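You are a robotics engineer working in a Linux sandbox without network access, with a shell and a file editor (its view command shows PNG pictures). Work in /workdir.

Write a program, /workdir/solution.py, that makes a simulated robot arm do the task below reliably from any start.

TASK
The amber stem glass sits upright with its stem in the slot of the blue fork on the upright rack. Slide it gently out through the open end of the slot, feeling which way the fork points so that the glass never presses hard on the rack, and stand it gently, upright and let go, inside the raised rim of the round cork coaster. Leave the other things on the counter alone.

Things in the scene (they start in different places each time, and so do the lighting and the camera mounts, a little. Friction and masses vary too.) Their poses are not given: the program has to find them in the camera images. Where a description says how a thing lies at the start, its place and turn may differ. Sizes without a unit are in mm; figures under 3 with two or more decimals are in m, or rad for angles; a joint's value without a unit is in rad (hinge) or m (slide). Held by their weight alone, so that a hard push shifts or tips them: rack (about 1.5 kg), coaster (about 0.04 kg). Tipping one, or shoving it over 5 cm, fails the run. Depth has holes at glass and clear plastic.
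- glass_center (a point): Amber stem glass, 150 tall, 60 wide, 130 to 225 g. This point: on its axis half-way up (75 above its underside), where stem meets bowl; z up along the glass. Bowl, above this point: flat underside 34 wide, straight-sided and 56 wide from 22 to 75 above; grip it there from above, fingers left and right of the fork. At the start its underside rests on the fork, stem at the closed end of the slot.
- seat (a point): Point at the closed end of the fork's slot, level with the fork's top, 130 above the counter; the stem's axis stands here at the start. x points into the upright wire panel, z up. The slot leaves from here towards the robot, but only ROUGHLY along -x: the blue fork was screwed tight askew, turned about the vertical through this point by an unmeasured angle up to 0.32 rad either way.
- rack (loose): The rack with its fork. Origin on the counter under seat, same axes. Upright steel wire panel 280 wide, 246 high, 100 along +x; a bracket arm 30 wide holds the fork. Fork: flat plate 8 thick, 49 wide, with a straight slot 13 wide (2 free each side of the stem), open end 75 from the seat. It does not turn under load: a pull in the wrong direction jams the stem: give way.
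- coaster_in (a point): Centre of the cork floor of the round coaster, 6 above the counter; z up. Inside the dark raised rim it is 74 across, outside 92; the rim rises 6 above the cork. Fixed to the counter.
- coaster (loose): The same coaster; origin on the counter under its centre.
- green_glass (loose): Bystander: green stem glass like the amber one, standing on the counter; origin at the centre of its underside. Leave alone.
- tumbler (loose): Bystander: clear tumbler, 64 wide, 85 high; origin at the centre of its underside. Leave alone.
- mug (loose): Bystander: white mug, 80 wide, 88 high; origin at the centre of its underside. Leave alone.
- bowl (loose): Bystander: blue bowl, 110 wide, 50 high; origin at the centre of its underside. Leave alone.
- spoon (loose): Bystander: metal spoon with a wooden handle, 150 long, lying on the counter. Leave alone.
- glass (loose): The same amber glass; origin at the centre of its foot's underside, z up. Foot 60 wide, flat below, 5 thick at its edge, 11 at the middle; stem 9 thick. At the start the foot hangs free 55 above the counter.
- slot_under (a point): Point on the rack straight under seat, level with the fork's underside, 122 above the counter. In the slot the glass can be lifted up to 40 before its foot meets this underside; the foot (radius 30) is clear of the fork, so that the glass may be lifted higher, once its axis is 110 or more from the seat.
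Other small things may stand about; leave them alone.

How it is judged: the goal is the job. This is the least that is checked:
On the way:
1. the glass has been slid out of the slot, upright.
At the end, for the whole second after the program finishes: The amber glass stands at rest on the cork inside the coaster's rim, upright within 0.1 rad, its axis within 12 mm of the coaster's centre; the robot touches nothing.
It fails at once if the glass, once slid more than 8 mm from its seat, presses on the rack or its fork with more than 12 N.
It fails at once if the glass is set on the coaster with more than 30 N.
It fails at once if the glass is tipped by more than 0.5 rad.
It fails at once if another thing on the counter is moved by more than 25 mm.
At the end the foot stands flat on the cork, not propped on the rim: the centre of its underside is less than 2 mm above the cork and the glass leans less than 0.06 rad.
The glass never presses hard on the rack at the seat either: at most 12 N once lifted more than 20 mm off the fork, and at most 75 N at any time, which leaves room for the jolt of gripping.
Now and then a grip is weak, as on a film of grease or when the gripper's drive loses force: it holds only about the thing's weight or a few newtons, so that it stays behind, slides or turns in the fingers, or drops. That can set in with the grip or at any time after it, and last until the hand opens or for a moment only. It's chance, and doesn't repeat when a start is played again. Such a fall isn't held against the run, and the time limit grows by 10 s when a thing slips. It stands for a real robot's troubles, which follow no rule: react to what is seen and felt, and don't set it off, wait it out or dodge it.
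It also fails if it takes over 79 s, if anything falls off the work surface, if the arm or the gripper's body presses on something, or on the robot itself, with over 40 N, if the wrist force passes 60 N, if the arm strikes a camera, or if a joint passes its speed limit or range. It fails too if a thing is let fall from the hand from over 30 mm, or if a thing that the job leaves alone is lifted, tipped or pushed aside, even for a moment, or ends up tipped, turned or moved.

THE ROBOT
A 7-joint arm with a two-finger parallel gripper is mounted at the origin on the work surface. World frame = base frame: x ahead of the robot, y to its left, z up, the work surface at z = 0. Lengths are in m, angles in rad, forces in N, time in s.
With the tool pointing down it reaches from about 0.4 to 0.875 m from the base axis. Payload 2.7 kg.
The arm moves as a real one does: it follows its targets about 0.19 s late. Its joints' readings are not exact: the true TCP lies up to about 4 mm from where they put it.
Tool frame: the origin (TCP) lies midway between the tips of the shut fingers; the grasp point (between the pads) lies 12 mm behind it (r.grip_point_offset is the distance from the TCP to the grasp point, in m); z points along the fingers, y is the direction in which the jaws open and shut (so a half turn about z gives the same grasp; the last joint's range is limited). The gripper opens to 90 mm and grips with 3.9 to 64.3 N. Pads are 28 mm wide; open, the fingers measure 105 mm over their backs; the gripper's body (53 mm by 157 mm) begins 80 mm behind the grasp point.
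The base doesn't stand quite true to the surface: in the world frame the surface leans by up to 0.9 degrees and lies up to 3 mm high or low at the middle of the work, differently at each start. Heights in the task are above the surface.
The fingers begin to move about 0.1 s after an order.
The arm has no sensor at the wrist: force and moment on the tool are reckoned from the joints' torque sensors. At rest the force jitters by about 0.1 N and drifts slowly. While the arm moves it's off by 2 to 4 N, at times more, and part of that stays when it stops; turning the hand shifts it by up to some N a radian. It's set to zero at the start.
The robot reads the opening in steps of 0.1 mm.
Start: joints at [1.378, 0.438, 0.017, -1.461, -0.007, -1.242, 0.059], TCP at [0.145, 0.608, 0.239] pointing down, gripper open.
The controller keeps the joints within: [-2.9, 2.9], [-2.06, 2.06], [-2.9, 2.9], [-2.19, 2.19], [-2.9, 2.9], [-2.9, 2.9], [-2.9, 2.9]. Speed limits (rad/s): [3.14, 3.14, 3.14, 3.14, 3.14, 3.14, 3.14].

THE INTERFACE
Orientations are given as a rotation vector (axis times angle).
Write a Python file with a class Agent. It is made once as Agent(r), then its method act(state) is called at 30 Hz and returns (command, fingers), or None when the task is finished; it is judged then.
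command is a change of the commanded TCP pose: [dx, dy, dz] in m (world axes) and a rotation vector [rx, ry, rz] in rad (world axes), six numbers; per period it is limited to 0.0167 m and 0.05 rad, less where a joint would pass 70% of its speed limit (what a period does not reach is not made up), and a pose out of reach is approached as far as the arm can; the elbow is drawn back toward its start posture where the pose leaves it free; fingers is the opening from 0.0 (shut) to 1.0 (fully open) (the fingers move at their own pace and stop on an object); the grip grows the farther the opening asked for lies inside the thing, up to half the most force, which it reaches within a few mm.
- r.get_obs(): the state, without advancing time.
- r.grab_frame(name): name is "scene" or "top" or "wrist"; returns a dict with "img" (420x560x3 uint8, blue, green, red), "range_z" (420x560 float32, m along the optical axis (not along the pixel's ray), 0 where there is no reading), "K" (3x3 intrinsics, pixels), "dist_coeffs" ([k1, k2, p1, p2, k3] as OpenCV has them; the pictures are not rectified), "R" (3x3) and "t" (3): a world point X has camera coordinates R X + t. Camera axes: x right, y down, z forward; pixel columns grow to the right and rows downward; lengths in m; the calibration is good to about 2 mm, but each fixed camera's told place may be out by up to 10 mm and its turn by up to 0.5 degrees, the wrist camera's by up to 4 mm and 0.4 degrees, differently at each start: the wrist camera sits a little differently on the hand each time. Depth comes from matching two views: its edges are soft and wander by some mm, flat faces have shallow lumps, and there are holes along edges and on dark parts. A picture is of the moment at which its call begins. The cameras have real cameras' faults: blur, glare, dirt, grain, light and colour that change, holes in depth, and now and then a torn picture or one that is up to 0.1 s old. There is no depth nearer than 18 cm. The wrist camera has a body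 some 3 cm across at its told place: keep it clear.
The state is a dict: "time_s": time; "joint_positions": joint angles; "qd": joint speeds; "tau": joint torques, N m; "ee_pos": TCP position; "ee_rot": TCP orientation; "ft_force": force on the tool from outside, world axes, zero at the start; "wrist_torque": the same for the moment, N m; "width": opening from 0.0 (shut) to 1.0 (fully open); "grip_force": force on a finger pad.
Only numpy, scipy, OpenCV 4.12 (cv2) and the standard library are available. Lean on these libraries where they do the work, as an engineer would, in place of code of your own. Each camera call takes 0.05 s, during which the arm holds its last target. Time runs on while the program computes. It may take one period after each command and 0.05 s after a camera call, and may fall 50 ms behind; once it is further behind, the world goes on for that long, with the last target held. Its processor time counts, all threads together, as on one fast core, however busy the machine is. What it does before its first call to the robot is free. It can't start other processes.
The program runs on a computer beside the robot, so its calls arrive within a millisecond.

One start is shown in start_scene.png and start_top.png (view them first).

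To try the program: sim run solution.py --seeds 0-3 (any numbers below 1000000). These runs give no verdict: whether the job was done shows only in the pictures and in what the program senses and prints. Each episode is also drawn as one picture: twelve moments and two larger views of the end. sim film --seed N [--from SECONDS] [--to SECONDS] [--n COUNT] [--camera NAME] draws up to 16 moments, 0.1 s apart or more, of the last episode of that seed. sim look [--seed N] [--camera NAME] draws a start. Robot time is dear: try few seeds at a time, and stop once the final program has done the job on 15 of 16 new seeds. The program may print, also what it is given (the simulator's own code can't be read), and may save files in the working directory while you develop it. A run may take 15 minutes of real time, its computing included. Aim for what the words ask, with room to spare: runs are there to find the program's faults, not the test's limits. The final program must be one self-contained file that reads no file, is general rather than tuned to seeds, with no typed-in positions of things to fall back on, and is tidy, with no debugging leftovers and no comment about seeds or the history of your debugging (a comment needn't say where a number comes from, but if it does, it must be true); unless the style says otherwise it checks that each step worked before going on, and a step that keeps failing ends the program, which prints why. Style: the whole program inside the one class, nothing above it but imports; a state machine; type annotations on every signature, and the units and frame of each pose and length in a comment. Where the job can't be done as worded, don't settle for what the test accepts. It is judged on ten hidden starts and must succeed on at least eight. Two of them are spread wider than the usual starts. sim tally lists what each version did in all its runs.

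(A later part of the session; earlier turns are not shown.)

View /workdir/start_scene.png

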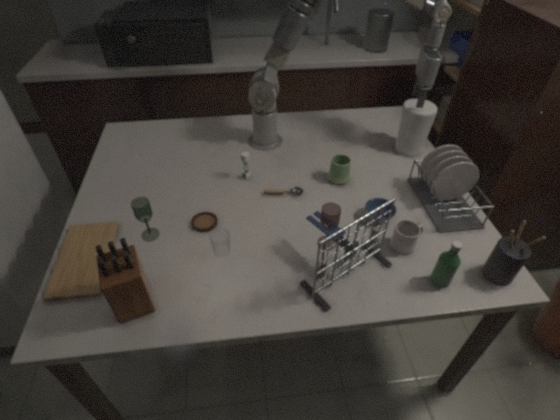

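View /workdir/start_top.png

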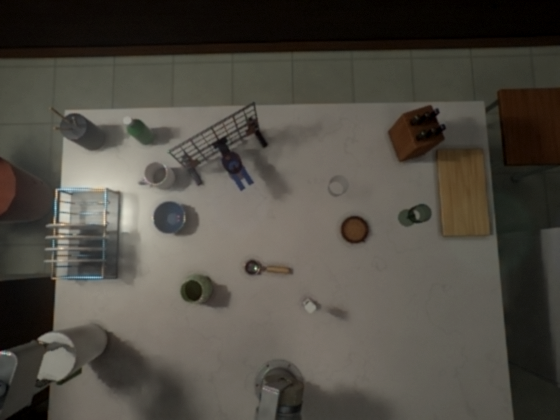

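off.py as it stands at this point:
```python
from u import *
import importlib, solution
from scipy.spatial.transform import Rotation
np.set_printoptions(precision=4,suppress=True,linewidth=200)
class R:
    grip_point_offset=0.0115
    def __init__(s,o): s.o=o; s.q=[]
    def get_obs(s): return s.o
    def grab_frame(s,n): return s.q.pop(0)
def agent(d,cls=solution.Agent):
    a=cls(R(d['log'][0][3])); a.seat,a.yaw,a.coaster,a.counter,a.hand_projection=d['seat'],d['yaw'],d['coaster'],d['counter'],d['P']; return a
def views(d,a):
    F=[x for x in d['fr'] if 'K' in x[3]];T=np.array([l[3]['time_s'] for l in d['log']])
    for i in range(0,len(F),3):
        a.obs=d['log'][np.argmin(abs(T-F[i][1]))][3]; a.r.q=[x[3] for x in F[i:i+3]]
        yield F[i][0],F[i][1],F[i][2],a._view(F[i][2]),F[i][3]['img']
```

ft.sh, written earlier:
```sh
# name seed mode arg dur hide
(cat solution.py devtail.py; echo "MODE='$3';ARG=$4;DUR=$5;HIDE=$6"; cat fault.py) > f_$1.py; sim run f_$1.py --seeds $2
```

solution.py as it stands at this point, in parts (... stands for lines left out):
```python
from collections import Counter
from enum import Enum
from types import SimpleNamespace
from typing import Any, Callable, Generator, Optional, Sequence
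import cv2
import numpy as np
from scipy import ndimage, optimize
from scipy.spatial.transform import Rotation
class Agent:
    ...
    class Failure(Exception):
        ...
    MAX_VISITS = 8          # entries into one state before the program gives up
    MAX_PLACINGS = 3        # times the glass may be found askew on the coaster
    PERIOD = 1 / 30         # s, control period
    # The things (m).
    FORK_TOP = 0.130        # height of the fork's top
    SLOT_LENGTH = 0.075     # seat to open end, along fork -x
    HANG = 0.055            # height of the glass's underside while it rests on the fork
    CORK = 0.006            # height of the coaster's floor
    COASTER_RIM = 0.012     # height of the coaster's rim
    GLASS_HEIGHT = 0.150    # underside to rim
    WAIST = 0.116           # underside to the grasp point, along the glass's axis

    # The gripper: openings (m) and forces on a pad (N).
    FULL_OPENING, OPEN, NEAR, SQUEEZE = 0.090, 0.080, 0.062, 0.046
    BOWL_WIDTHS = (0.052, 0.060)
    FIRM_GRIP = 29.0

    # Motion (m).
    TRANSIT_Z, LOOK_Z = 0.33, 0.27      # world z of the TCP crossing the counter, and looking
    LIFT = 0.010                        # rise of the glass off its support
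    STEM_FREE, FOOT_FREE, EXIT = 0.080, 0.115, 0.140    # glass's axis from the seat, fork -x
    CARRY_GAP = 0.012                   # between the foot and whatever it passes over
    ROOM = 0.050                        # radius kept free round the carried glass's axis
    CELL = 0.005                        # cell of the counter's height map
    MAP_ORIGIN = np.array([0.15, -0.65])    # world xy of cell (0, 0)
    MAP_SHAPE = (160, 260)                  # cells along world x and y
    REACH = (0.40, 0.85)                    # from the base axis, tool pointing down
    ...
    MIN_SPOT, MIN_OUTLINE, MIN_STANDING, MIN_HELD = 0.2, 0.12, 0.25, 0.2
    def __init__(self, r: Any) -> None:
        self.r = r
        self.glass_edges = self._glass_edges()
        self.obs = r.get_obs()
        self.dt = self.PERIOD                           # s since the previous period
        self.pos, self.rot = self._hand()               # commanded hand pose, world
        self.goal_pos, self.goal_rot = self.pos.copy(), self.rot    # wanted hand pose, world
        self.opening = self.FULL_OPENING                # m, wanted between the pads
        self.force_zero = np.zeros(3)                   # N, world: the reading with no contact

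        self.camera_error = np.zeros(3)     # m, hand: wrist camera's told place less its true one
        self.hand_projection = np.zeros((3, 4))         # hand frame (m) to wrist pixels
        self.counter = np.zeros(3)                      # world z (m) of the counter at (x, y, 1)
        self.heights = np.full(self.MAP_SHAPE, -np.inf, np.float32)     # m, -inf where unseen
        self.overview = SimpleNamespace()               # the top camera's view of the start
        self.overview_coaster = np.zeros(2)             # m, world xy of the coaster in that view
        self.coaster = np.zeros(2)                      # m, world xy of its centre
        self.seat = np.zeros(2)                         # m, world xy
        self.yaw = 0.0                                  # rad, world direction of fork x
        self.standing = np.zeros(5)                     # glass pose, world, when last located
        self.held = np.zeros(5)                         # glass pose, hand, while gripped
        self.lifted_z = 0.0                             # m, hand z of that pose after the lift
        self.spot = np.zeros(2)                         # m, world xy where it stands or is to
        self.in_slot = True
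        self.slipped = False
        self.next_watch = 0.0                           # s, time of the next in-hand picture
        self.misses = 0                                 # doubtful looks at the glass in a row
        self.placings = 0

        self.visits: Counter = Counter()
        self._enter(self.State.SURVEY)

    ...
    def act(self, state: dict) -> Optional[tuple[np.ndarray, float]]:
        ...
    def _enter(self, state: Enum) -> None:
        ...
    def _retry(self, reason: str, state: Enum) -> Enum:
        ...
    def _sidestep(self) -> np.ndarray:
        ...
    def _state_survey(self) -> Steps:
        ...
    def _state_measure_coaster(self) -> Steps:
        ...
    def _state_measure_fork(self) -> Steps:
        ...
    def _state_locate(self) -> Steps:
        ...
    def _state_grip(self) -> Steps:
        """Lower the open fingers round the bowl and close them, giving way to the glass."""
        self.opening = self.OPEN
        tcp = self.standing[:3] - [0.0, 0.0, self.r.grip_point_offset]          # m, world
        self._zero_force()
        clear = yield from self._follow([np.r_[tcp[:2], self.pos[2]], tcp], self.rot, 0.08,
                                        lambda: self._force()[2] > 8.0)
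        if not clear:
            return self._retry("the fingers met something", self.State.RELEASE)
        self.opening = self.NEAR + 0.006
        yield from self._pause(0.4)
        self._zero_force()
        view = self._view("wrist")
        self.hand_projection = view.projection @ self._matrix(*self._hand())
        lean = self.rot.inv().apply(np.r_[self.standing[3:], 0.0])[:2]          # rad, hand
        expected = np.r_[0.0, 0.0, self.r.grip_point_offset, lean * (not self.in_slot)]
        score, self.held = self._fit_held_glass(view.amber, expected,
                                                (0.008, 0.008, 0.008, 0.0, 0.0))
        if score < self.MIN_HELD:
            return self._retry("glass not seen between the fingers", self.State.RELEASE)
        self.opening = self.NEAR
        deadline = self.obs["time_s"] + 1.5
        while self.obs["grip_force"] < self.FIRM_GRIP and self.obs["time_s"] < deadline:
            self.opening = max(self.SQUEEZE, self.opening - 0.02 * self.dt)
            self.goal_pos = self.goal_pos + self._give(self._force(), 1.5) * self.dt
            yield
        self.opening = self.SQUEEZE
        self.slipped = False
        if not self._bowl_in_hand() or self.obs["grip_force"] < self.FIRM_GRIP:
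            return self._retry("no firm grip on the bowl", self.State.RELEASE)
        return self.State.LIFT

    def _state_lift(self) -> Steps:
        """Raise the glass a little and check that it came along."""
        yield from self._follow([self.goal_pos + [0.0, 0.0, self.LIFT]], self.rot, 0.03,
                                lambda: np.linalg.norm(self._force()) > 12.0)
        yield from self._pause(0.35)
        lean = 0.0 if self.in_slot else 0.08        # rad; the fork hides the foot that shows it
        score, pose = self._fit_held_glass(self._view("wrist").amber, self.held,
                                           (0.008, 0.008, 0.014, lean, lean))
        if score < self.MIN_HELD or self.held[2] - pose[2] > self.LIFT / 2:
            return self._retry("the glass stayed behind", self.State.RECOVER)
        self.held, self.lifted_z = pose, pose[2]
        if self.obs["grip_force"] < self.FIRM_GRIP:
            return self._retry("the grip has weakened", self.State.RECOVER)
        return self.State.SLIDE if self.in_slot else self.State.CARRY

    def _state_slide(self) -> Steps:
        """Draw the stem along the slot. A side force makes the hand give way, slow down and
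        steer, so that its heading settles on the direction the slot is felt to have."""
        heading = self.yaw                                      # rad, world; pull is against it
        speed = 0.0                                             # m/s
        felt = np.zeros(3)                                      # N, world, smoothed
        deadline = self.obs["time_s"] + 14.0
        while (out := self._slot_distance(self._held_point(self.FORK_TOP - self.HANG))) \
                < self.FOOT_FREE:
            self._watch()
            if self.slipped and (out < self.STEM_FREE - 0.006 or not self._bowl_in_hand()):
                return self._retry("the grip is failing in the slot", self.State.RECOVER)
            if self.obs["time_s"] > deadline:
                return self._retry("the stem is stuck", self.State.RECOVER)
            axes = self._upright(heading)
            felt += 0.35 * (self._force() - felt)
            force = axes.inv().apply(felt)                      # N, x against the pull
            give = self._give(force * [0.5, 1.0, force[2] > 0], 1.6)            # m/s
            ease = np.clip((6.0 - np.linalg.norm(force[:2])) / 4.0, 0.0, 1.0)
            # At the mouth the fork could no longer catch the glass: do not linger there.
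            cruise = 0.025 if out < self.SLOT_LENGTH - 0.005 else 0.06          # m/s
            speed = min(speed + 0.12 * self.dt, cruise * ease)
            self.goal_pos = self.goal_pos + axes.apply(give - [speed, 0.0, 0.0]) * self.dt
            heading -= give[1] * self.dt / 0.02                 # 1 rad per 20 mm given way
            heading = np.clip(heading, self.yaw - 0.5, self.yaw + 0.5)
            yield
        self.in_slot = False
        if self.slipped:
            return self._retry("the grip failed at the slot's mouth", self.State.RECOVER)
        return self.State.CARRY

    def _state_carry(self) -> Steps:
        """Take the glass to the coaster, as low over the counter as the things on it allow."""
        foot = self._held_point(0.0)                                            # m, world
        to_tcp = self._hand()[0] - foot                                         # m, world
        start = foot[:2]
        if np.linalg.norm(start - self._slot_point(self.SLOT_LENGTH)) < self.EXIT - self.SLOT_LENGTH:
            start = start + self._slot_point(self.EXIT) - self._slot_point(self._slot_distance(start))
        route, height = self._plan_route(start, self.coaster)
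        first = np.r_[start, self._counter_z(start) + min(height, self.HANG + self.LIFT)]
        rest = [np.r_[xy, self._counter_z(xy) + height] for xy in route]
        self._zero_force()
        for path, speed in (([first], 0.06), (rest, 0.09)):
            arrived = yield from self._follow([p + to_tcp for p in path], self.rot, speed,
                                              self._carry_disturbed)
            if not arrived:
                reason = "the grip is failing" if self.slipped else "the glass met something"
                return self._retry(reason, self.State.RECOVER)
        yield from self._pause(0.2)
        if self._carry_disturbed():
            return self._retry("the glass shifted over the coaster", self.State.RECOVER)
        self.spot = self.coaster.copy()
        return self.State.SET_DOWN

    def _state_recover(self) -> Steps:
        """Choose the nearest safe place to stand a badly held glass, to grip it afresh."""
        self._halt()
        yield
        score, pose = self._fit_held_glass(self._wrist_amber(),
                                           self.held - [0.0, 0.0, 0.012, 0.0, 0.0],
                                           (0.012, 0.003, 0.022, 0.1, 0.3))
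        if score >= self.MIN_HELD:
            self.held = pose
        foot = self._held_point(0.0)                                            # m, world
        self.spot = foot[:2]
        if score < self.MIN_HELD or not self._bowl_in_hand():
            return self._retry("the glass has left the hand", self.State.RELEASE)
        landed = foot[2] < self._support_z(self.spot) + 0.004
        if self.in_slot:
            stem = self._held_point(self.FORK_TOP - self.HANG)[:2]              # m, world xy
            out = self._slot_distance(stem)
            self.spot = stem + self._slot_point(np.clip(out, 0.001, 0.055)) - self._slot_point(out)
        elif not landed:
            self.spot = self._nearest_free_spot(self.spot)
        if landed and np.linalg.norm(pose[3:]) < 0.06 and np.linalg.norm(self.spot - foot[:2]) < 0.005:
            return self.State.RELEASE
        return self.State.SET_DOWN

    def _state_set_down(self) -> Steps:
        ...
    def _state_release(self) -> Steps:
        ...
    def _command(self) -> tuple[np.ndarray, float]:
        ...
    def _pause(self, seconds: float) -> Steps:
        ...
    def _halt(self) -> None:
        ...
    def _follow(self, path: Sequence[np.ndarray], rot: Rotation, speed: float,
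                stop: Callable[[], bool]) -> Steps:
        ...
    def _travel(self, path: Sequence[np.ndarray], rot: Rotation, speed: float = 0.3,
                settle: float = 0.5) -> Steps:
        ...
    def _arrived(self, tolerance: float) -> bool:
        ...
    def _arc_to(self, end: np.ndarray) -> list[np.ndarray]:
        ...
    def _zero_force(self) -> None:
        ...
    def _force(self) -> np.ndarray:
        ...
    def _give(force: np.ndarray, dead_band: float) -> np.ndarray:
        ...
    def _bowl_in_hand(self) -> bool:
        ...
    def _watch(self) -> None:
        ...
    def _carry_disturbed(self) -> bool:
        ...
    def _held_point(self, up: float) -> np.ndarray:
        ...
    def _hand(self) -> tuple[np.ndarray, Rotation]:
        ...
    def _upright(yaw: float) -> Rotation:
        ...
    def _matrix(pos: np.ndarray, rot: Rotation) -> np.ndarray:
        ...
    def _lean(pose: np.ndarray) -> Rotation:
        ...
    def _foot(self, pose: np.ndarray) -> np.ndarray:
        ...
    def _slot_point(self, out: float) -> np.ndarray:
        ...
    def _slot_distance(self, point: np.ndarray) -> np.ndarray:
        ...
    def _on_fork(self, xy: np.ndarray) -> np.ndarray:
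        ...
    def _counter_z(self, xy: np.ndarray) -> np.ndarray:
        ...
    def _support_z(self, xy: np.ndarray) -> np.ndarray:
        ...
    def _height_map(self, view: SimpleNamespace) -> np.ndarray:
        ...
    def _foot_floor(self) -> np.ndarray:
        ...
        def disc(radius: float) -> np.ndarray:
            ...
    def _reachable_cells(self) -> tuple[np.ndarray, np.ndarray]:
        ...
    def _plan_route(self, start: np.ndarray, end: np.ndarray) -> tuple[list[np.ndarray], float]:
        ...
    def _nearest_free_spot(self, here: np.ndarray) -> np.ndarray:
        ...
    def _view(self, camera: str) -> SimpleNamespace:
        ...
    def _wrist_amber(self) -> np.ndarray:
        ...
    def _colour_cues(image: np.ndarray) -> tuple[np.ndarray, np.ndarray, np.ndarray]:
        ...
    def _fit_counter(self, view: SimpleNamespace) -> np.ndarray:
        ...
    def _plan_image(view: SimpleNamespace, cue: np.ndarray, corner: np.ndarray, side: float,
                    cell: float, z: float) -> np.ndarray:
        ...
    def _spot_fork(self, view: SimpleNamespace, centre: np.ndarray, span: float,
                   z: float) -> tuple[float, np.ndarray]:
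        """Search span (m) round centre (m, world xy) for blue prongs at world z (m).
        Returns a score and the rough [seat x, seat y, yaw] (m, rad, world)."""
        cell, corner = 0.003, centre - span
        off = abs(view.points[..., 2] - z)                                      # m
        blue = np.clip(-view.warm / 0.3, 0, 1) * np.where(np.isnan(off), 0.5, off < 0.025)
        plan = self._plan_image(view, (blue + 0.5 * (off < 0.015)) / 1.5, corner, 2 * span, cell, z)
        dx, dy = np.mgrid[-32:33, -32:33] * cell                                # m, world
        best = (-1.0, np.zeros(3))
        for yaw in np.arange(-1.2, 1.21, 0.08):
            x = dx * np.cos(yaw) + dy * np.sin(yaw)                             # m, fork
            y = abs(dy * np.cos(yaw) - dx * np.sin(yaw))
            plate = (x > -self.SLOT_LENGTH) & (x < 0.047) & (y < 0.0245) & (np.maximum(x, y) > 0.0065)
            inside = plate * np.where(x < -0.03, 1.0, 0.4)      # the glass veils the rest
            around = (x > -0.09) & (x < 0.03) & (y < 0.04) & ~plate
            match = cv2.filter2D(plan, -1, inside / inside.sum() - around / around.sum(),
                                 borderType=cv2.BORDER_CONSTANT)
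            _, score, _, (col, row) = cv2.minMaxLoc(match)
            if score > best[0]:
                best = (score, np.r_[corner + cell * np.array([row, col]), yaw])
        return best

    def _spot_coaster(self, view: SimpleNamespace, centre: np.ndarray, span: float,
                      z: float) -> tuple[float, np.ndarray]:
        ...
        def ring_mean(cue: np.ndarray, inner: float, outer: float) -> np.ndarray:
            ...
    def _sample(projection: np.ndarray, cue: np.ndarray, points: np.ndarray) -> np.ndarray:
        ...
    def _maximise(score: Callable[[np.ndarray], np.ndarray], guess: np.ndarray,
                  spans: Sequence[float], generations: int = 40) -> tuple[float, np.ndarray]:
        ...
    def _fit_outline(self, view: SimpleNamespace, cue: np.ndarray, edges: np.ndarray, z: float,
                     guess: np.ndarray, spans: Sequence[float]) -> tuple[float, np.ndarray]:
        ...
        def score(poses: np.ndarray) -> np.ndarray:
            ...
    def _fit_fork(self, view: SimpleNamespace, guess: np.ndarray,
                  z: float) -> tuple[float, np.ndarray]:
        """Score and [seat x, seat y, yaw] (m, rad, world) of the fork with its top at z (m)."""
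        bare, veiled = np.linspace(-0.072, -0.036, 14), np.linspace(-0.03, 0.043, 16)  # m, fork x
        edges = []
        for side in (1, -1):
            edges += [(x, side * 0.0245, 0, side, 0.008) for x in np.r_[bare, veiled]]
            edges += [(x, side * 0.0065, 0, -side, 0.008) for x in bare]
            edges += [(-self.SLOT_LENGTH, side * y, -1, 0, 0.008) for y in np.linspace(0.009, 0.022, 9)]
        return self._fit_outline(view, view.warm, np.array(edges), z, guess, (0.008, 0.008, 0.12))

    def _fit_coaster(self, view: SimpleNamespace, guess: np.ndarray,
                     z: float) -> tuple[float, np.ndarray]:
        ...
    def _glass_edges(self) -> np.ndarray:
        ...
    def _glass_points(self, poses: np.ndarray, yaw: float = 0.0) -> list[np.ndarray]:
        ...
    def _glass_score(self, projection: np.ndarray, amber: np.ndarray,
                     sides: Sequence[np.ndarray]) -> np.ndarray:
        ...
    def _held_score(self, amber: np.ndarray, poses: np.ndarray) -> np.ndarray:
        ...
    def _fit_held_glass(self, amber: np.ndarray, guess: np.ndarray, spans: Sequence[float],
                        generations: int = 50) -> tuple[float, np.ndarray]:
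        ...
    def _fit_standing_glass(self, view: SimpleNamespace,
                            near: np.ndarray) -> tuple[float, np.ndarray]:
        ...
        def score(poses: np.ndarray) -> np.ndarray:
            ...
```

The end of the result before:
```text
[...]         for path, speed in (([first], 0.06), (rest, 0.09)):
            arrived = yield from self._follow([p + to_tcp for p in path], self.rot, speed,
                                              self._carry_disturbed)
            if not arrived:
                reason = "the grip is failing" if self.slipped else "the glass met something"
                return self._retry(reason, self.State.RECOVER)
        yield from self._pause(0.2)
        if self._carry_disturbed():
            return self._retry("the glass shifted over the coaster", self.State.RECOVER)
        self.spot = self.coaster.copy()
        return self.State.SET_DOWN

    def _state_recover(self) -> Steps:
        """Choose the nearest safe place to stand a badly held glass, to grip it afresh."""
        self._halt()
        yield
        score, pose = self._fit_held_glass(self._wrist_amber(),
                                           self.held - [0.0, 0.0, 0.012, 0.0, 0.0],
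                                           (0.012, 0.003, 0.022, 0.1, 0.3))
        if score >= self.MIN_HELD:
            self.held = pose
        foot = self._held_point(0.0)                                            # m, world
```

```bash
cd /workdir; cat > e8.py <<'E'
exec(open('ed.py').read())
rep("        if score < self.MIN_HELD or not self._bowl_in_hand():\n            return self._retry(\"the glass has left","        if not self._bowl_in_hand():\n            return self._retry(\"the glass has left")
rep("""        if landed and np.linalg.norm(pose[3:]) < 0.06 and np.linalg.norm(self.spot - foot[:2]) < 0.005:
""","""        upright = np.linalg.norm(self.held[3:]) < 0.06
        if landed and upright and np.linalg.norm(self.spot - foot[:2]) < 0.005:
""")
rep("""        yield from self._follow([self.goal_pos + [0.0, 0.0, self.LIFT]], self.rot, 0.03,
                                lambda: np.linalg.norm(self._force()) > 12.0)
""","""        free = yield from self._follow([self.goal_pos + [0.0, 0.0, self.LIFT]], self.rot, 0.03,
                                       lambda: np.linalg.norm(self._force()) > 12.0)
        if not free:
            return self._retry("the glass resists being lifted", self.State.RECOVER)
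""")
rep("""        if np.linalg.norm(start - self._slot_point(self.SLOT_LENGTH)) < self.EXIT - self.SLOT_LENGTH:
            start = start + self._slot_point(self.EXIT) - self._slot_point(self._slot_distance(start))
""","""        mouth = self._slot_point(self.SLOT_LENGTH)                              # m, world xy
        if np.linalg.norm(start - mouth) < self.EXIT - self.SLOT_LENGTH:
            start = start + self._slot_point(self.EXIT - self._slot_distance(start)) - self.seat
""")
rep("""        while (out := self._slot_distance(self._held_point(self.FORK_TOP - self.HANG))) \\
                < self.FOOT_FREE:
""","""        while (out := self._slot_distance(self._held_point(self.STEM_TOP))) < self.FOOT_FREE:
""")
rep("self._held_point(self.FORK_TOP - self.HANG)[:2]              # m","self._held_point(self.STEM_TOP)[:2]                          # m")
rep("""    WAIST = 0.116 ""","""    STEM_TOP = 0.075        # underside to the bowl's floor
    WAIST = 0.116 """)
rep("""        heading = self.yaw                                      # rad, world; pull is against it""","""        heading = self.yaw                                      # rad, world; the pull opposes it""")
rep("""            plate = (x > -self.SLOT_LENGTH) & (x < 0.047) & (y < 0.0245) & (np.maximum(x, y) > 0.0065)
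""","""            slot = np.maximum(x, y) < 0.0065
            plate = (x > -self.SLOT_LENGTH) & (x < 0.047) & (y < 0.0245) & ~slot
""")
rep("""            edges += [(-self.SLOT_LENGTH, side * y, -1, 0, 0.008) for y in np.linspace(0.009, 0.022, 9)]
""","""            edges += [(-self.SLOT_LENGTH, side * y, -1, 0, 0.008) for y in tip]
""")
rep("""        edges = []
        for side""","""        tip = np.linspace(0.009, 0.022, 9)                                      # m, fork y
        edges = []
        for side""")
rep("# m, world xy where it stands or is to","# m, world xy where it stands or will stand")
rep("""        self.opening = self.NEAR + 0.006
""","""        self.opening = self.WAITING
""")
rep("FULL_OPENING, OPEN, NEAR, SQUEEZE = 0.090, 0.080, 0.062, 0.046","FULL_OPENING, OPEN, WAITING, NEAR, SQUEEZE = 0.090, 0.080, 0.068, 0.062, 0.046")
open('solution.py','w').write(s)
E
python3 e8.py; awk 'length>100{print FILENAME": "FNR": "length}' solution.py; sim run solution.py --seeds 100-107
```

```text
seed 100: ran (31.52 s, 0.68 s of it while the program computed)
  peaks (forces smoothed over 0.04 s; joint_speed as a share of its limit): {'wrist_N': 1.88, 'joint_speed': 0.36}
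  printed:
    The glass stands on the cork, 2.2 mm from the centre.
seed 101: ran (30.58 s, 0.68 s of it while the program computed)
  peaks (forces smoothed over 0.04 s; joint_speed as a share of its limit): {'wrist_N': 3.25, 'joint_speed': 0.37}
  printed:
    The glass stands on the cork, 1.0 mm from the centre.
seed 102: ran (33.33 s, 0.82 s of it while the program computed)
  peaks (forces smoothed over 0.04 s; joint_speed as a share of its limit): {'wrist_N': 4.14, 'joint_speed': 0.37}
  printed:
    The glass stands on the cork, 2.3 mm from the centre.
seed 103: ran (27.57 s, 0.7 s of it while the program computed)
  peaks (forces smoothed over 0.04 s; joint_speed as a share of its limit): {'wrist_N': 4.86, 'joint_speed': 0.37}
  printed:
    The glass stands on the cork, 1.7 mm from the centre.
seed 104: ran (33.14 s, 0.38 s of it while the program computed)
  peaks (forces smoothed over 0.04 s; joint_speed as a share of its limit): {'wrist_N': 1.99, 'joint_speed': 0.36}
  printed:
    The glass stands on the cork, 2.8 mm from the centre.
seed 105: ran (32.79 s, 0.51 s of it while the program computed)
  peaks (forces smoothed over 0.04 s; joint_speed as a share of its limit): {'wrist_N': 2.8, 'joint_speed': 0.37}
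  printed:
    The glass stands on the cork, 1.8 mm from the centre.
seed 106: ran (29.27 s, 0.78 s of it while the program computed)
  peaks (forces smoothed over 0.04 s; joint_speed as a share of its limit): {'wrist_N': 2.91, 'joint_speed': 0.37}
  printed:
    The glass stands on the cork, 1.3 mm from the centre.
seed 107: ran (32.28 s, 0.62 s of it while the program computed)
  peaks (forces smoothed over 0.04 s; joint_speed as a share of its limit): {'wrist_N': 2.33, 'joint_speed': 0.36}
  printed:
    The glass stands on the cork, 2.8 mm from the centre.
seed 100 drawn, picture: /workdir/pics/film_33_100.png
seed 101 drawn, picture: /workdir/pics/film_33_101.png
seed 102 drawn, picture: /workdir/pics/film_33_102.png
seed 103 drawn, picture: /workdir/pics/film_33_103.png
seed 104 drawn, picture: /workdir/pics/film_33_104.png
seed 105 drawn, picture: /workdir/pics/film_33_105.png
seed 106 drawn, picture: /workdir/pics/film_33_106.png
seed 107 drawn, picture: /workdir/pics/film_33_107.png
8 run
```

```bash
cd /workdir; sim run solution.py --seeds 108-115; sim tally; python3 -c "
import cv2,glob,numpy as np
I=[cv2.imread(sorted(glob.glob(f'pics/film_*_{s}.png'))[-1]) for s in range(100,116)]
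W=[cv2.resize(i[675+110:675+300,205:395],None,fx=2,fy=2,interpolation=cv2.INTER_CUBIC) for i in I];T=[i[675+90:,600:] for i in I]
g=lambda L:np.vstack([np.hstack(L[k:k+4]) for k in range(0,16,4)])
cv2.imwrite('m.png',g(W));cv2.imwrite('m2.png',cv2.resize(g(T),None,fx=.8,fy=.8))"
```

View /workdir/m.png

View /workdir/m2.png

```text
seed 108: ran (33.15 s, 0.82 s of it while the program computed)
  peaks (forces smoothed over 0.04 s; joint_speed as a share of its limit): {'wrist_N': 2.69, 'joint_speed': 0.37}
  printed:
    The glass stands on the cork, 2.4 mm from the centre.
seed 109: ran (30.95 s, 0.72 s of it while the program computed)
  peaks (forces smoothed over 0.04 s; joint_speed as a share of its limit): {'wrist_N': 3.25, 'joint_speed': 0.36}
  printed:
    The glass stands on the cork, 1.4 mm from the centre.
seed 110: ran (32.11 s, 0.88 s of it while the program computed)
  peaks (forces smoothed over 0.04 s; joint_speed as a share of its limit): {'wrist_N': 3.81, 'joint_speed': 0.38}
  printed:
    The glass stands on the cork, 1.6 mm from the centre.
seed 111: ran (27.44 s, 0.62 s of it while the program computed)
  peaks (forces smoothed over 0.04 s; joint_speed as a share of its limit): {'wrist_N': 3.09, 'joint_speed': 0.38}
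  printed:
    The glass stands on the cork, 2.3 mm from the centre.
seed 112: ran (30.03 s, 0.57 s of it while the program computed)
  peaks (forces smoothed over 0.04 s; joint_speed as a share of its limit): {'wrist_N': 4.28, 'joint_speed': 0.37}
  printed:
    The glass stands on the cork, 2.9 mm from the centre.
seed 113: ran (31.62 s, 0.68 s of it while the program computed)
  peaks (forces smoothed over 0.04 s; joint_speed as a share of its limit): {'wrist_N': 3.8, 'joint_speed': 0.36}
  printed:
    The glass stands on the cork, 2.2 mm from the centre.
seed 114: ran (32.02 s, 0.42 s of it while the program computed)
  peaks (forces smoothed over 0.04 s; joint_speed as a share of its limit): {'wrist_N': 3.77, 'joint_speed': 0.37}
  printed:
    The glass stands on the cork, 2.4 mm from the centre.
seed 115: ran (31.04 s, 0.57 s of it while the program computed)
  peaks (forces smoothed over 0.04 s; joint_speed as a share of its limit): {'wrist_N': 3.78, 'joint_speed': 0.38}
  printed:
    The glass stands on the cork, 1.9 mm from the centre.
seed 108 drawn, picture: /workdir/pics/film_41_108.png
seed 109 drawn, picture: /workdir/pics/film_41_109.png
seed 110 drawn, picture: /workdir/pics/film_41_110.png
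seed 111 drawn, picture: /workdir/pics/film_41_111.png
seed 112 drawn, picture: /workdir/pics/film_41_112.png
seed 113 drawn, picture: /workdir/pics/film_41_113.png
seed 114 drawn, picture: /workdir/pics/film_41_114.png
seed 115 drawn, picture: /workdir/pics/film_41_115.png
8 run
versions 1-2: 6 runs
version 3, probe2.py: 3 runs, on seeds 4-6; peak wrist force 51 N, highest fall 0 mm, largest shift of a thing to be left alone 0 mm
version 4, dev.py: 2 runs, on seeds 6-7; peak wrist force 6 N, highest fall 0 mm, largest shift of a thing to be left alone 0 mm
version 5, dev.py: 6 runs, on seeds 6,8-12; peak wrist force 19 N, highest fall 0 mm, largest shift of a thing to be left alone 0 mm
version 6, f_a.py: 1 runs, on seeds 13; peak wrist force 3 N, highest fall 0 mm, largest shift of a thing to be left alone 0 mm
version 7, f_b.py: 1 runs, on seeds 14; peak wrist force 3 N, highest fall 2 mm, largest shift of a thing to be left alone 0 mm
version 8, f_d.py: 1 runs, on seeds 15; peak wrist force 2 N, highest fall 21 mm, largest shift of a thing to be left alone 0 mm
version 9, f_a.py: 1 runs, on seeds 16; peak wrist force 11 N, highest fall 0 mm, largest shift of a thing to be left alone 0 mm
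version 10, f_b.py: 1 runs, on seeds 17; peak wrist force 4 N, highest fall 0 mm, largest shift of a thing to be left alone 0 mm
version 11, f_a.py: 1 runs, on seeds 13; peak wrist force 3 N, highest fall 0 mm, largest shift of a thing to be left alone 0 mm
version 12, f_b.py: 1 runs, on seeds 16; peak wrist force 3 N, highest fall 3 mm, largest shift of a thing to be left alone 0 mm
version 13, f_c.py: 1 runs, on seeds 17; peak wrist force 4 N, highest fall 20 mm, largest shift of a thing to be left alone 181 mm
version 14, solution.py as it stands: 16 runs, on seeds 100-115; peak wrist force 5 N, highest fall 0 mm, largest shift of a thing to be left alone 0 mm
```

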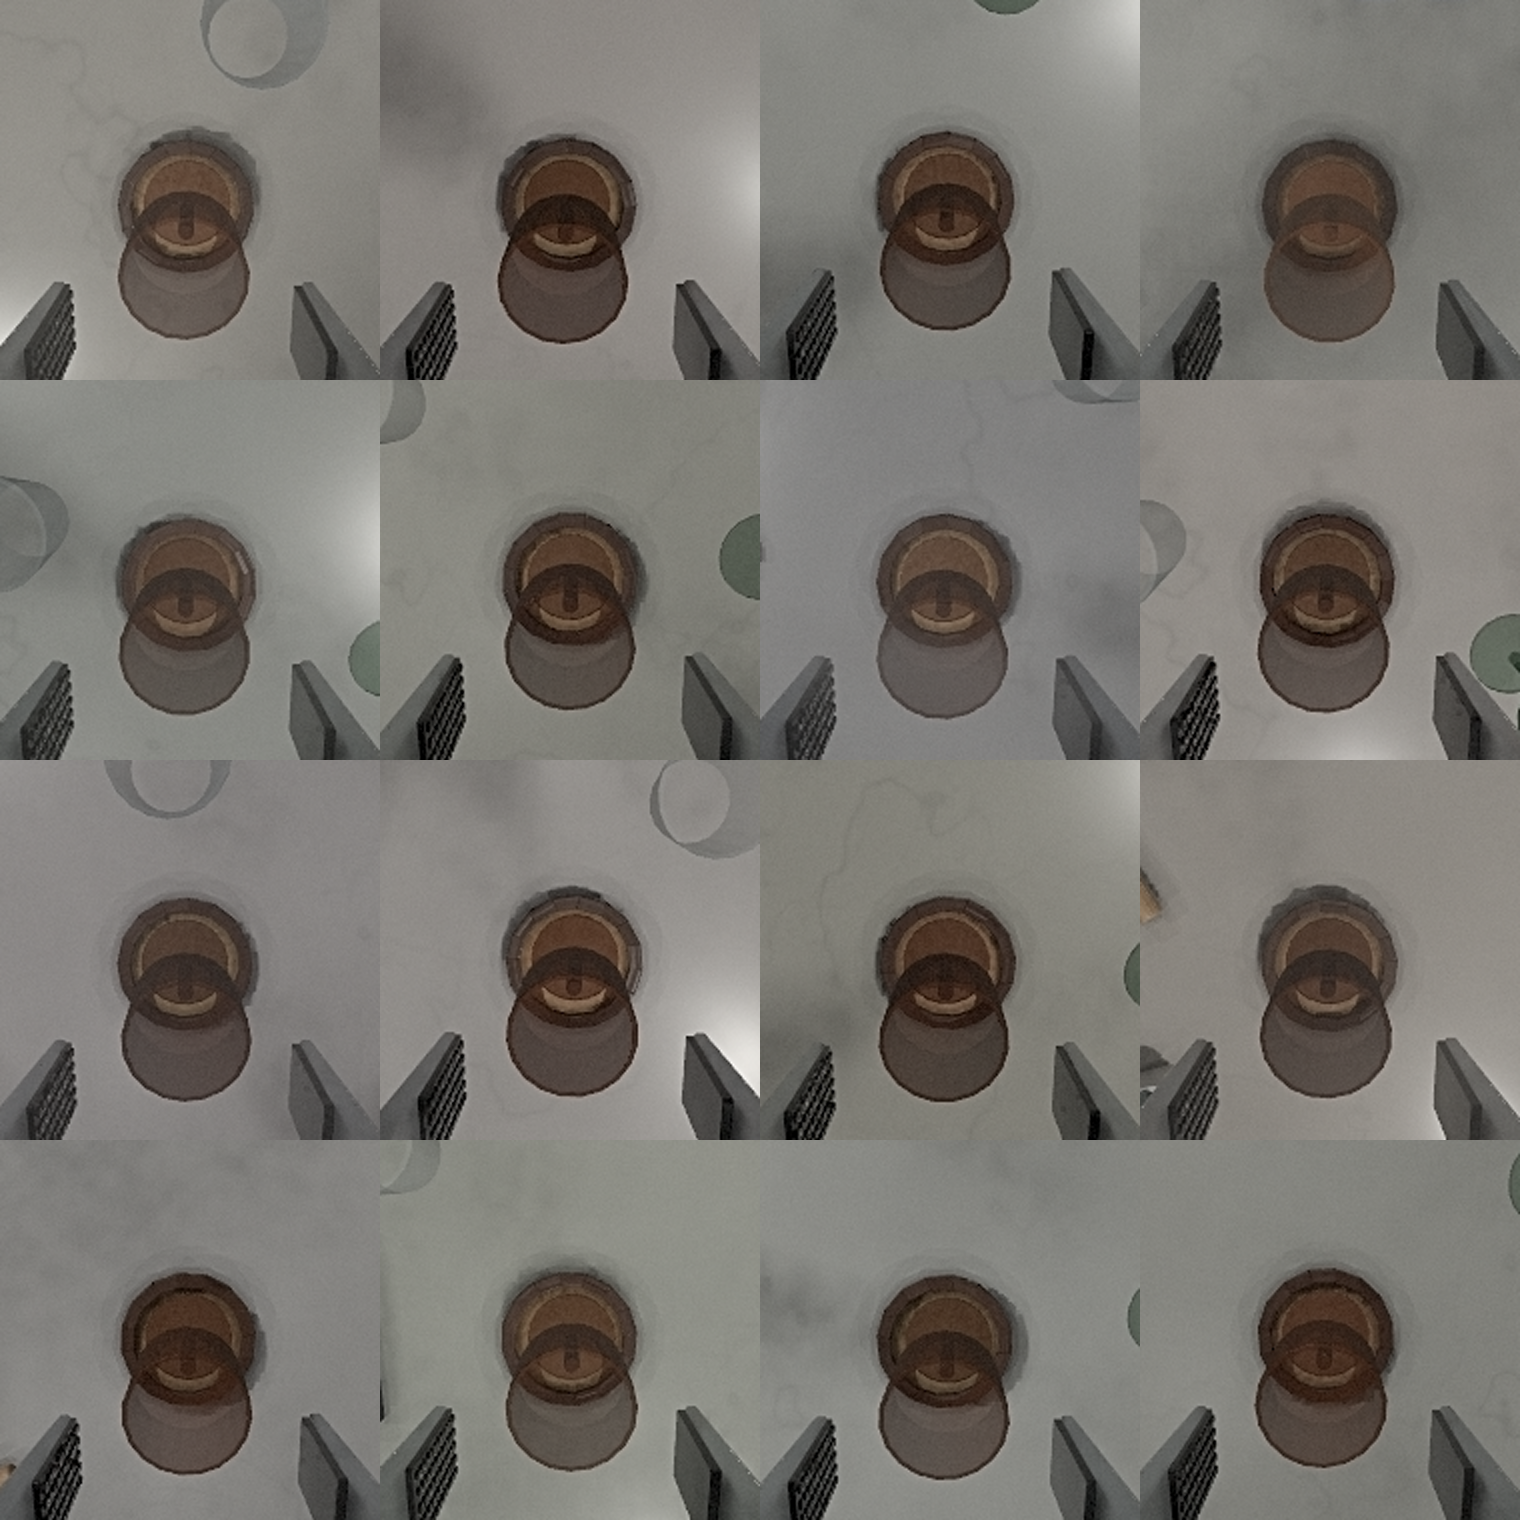

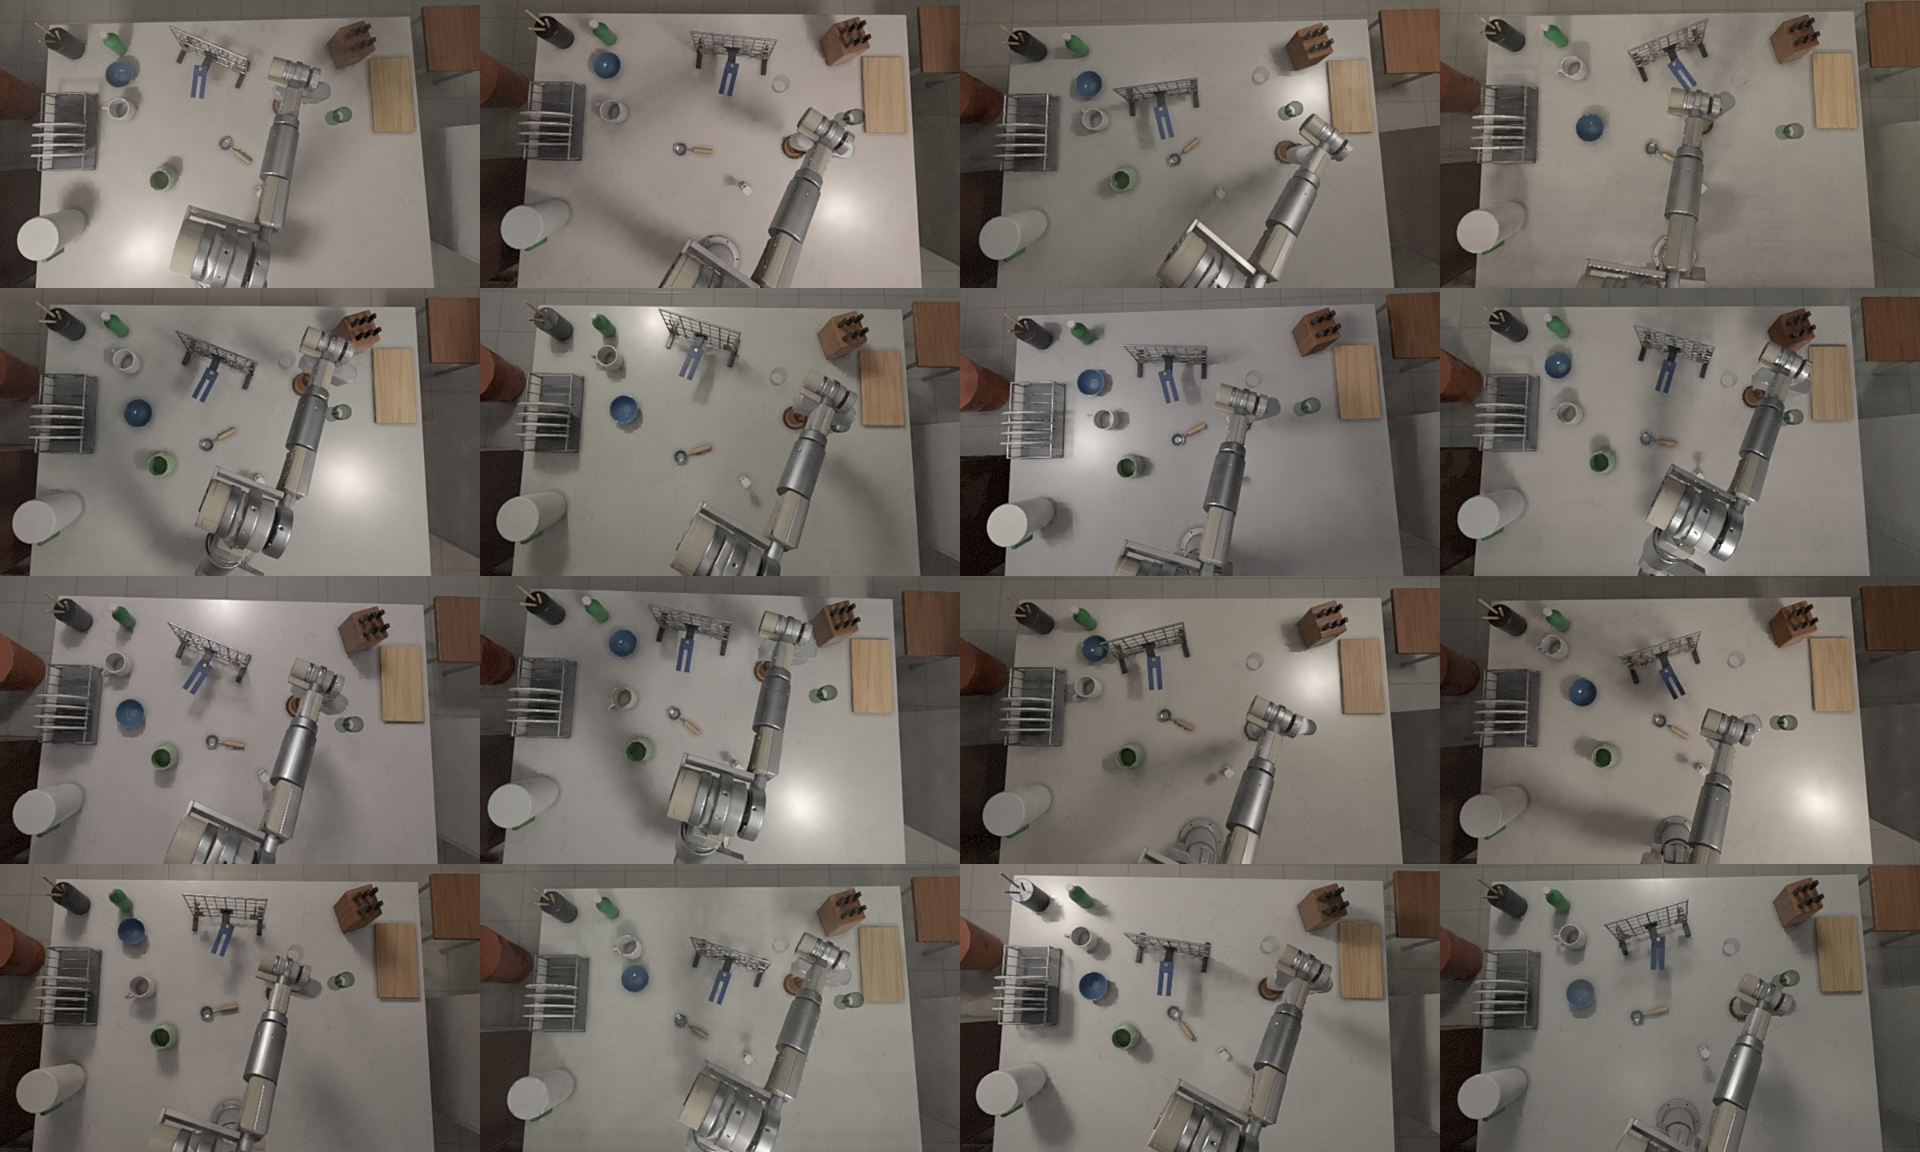

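```bash
cd /workdir; python3 -c "
from off import *
for p,slot in (('d/t_0.622*',True),('old/t_0.598*',True),('old/t_0.599*',False),('old/t_0.545*',True),('old/t_0.622*',False),('d/t_0.619*',False)):
  d=load(glob.glob(p)[0]);a=agent(d);a.heights=d['heights'];a.in_slot=slot;a.held=np.array([0,0,.01,0,0])
  x=[x for x in d['fr'] if x[0]=='RECOVER'][0];a.obs=[l for l in d['log'] if l[0]=='RECOVER'][0][3];a.pos,a.rot=a._hand();a.goal_rot=a.rot
  a.r.q=[dict(x[3],dist_coeffs=np.zeros(5))]*400;a._enter(a.State.RECOVER);seq=[];o=dict(a.obs)
  for i in range(400):
    a.act(o);o=dict(o,time_s=o['time_s']+1/30,ee_pos=a.pos.copy())
    if a.state.name not in seq: seq.append(a.state.name)
    if a.state.name=='RELEASE':break
  print(p,seq,i,(a.held*1e3).round(),'out',a._slot_distance(a.spot).round(3))
"; mkdir -p dev_files; mv core.py probe*.py t?.py tg.py e?.py ed.py f_*.py fault.py ft.sh dev.py devtail.py off.py u.py m*.png d old dev_files/; rm -rf __pycache__; ls; grep -n -i "seed\|debug\|pickle\|open(" solution.py; sim tally | tail -1
```

```text
d/t_0.622* ['RECOVER', 'SET_DOWN', 'RELEASE'] 27 [ 7. -0.  0. 21. 21.] out 0.055
old/t_0.598* ['RECOVER', 'RELEASE'] 1 [  4.  -2.  -2. -27.  21.] out 0.043
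old/t_0.599* ['RECOVER', 'RELEASE'] 1 [ -4.  -1. -23.  20.  22.] out 0.037
old/t_0.545* ['RECOVER', 'RELEASE'] 1 [-0.  1.  3. 20. 27.] out 0.002
old/t_0.622* ['RECOVER', 'SET_DOWN', 'RELEASE'] 135 [ 1.  1. -4. 19. 40.] out 0.067
d/t_0.619* ['RECOVER', 'SET_DOWN', 'RELEASE'] 198 [ 0.  0. 10.  0.  0.] out 0.129
dev_files
pics
solution.py
start_scene.png
start_top.png
version 14, solution.py as it stands: 16 runs, on seeds 100-115; peak wrist force 5 N, highest fall 0 mm, largest shift of a thing to be left alone 0 mm
mv: cannot stat 'tg.py': No such file or directory
mv: cannot stat 'ed.py': No such file or directory
```

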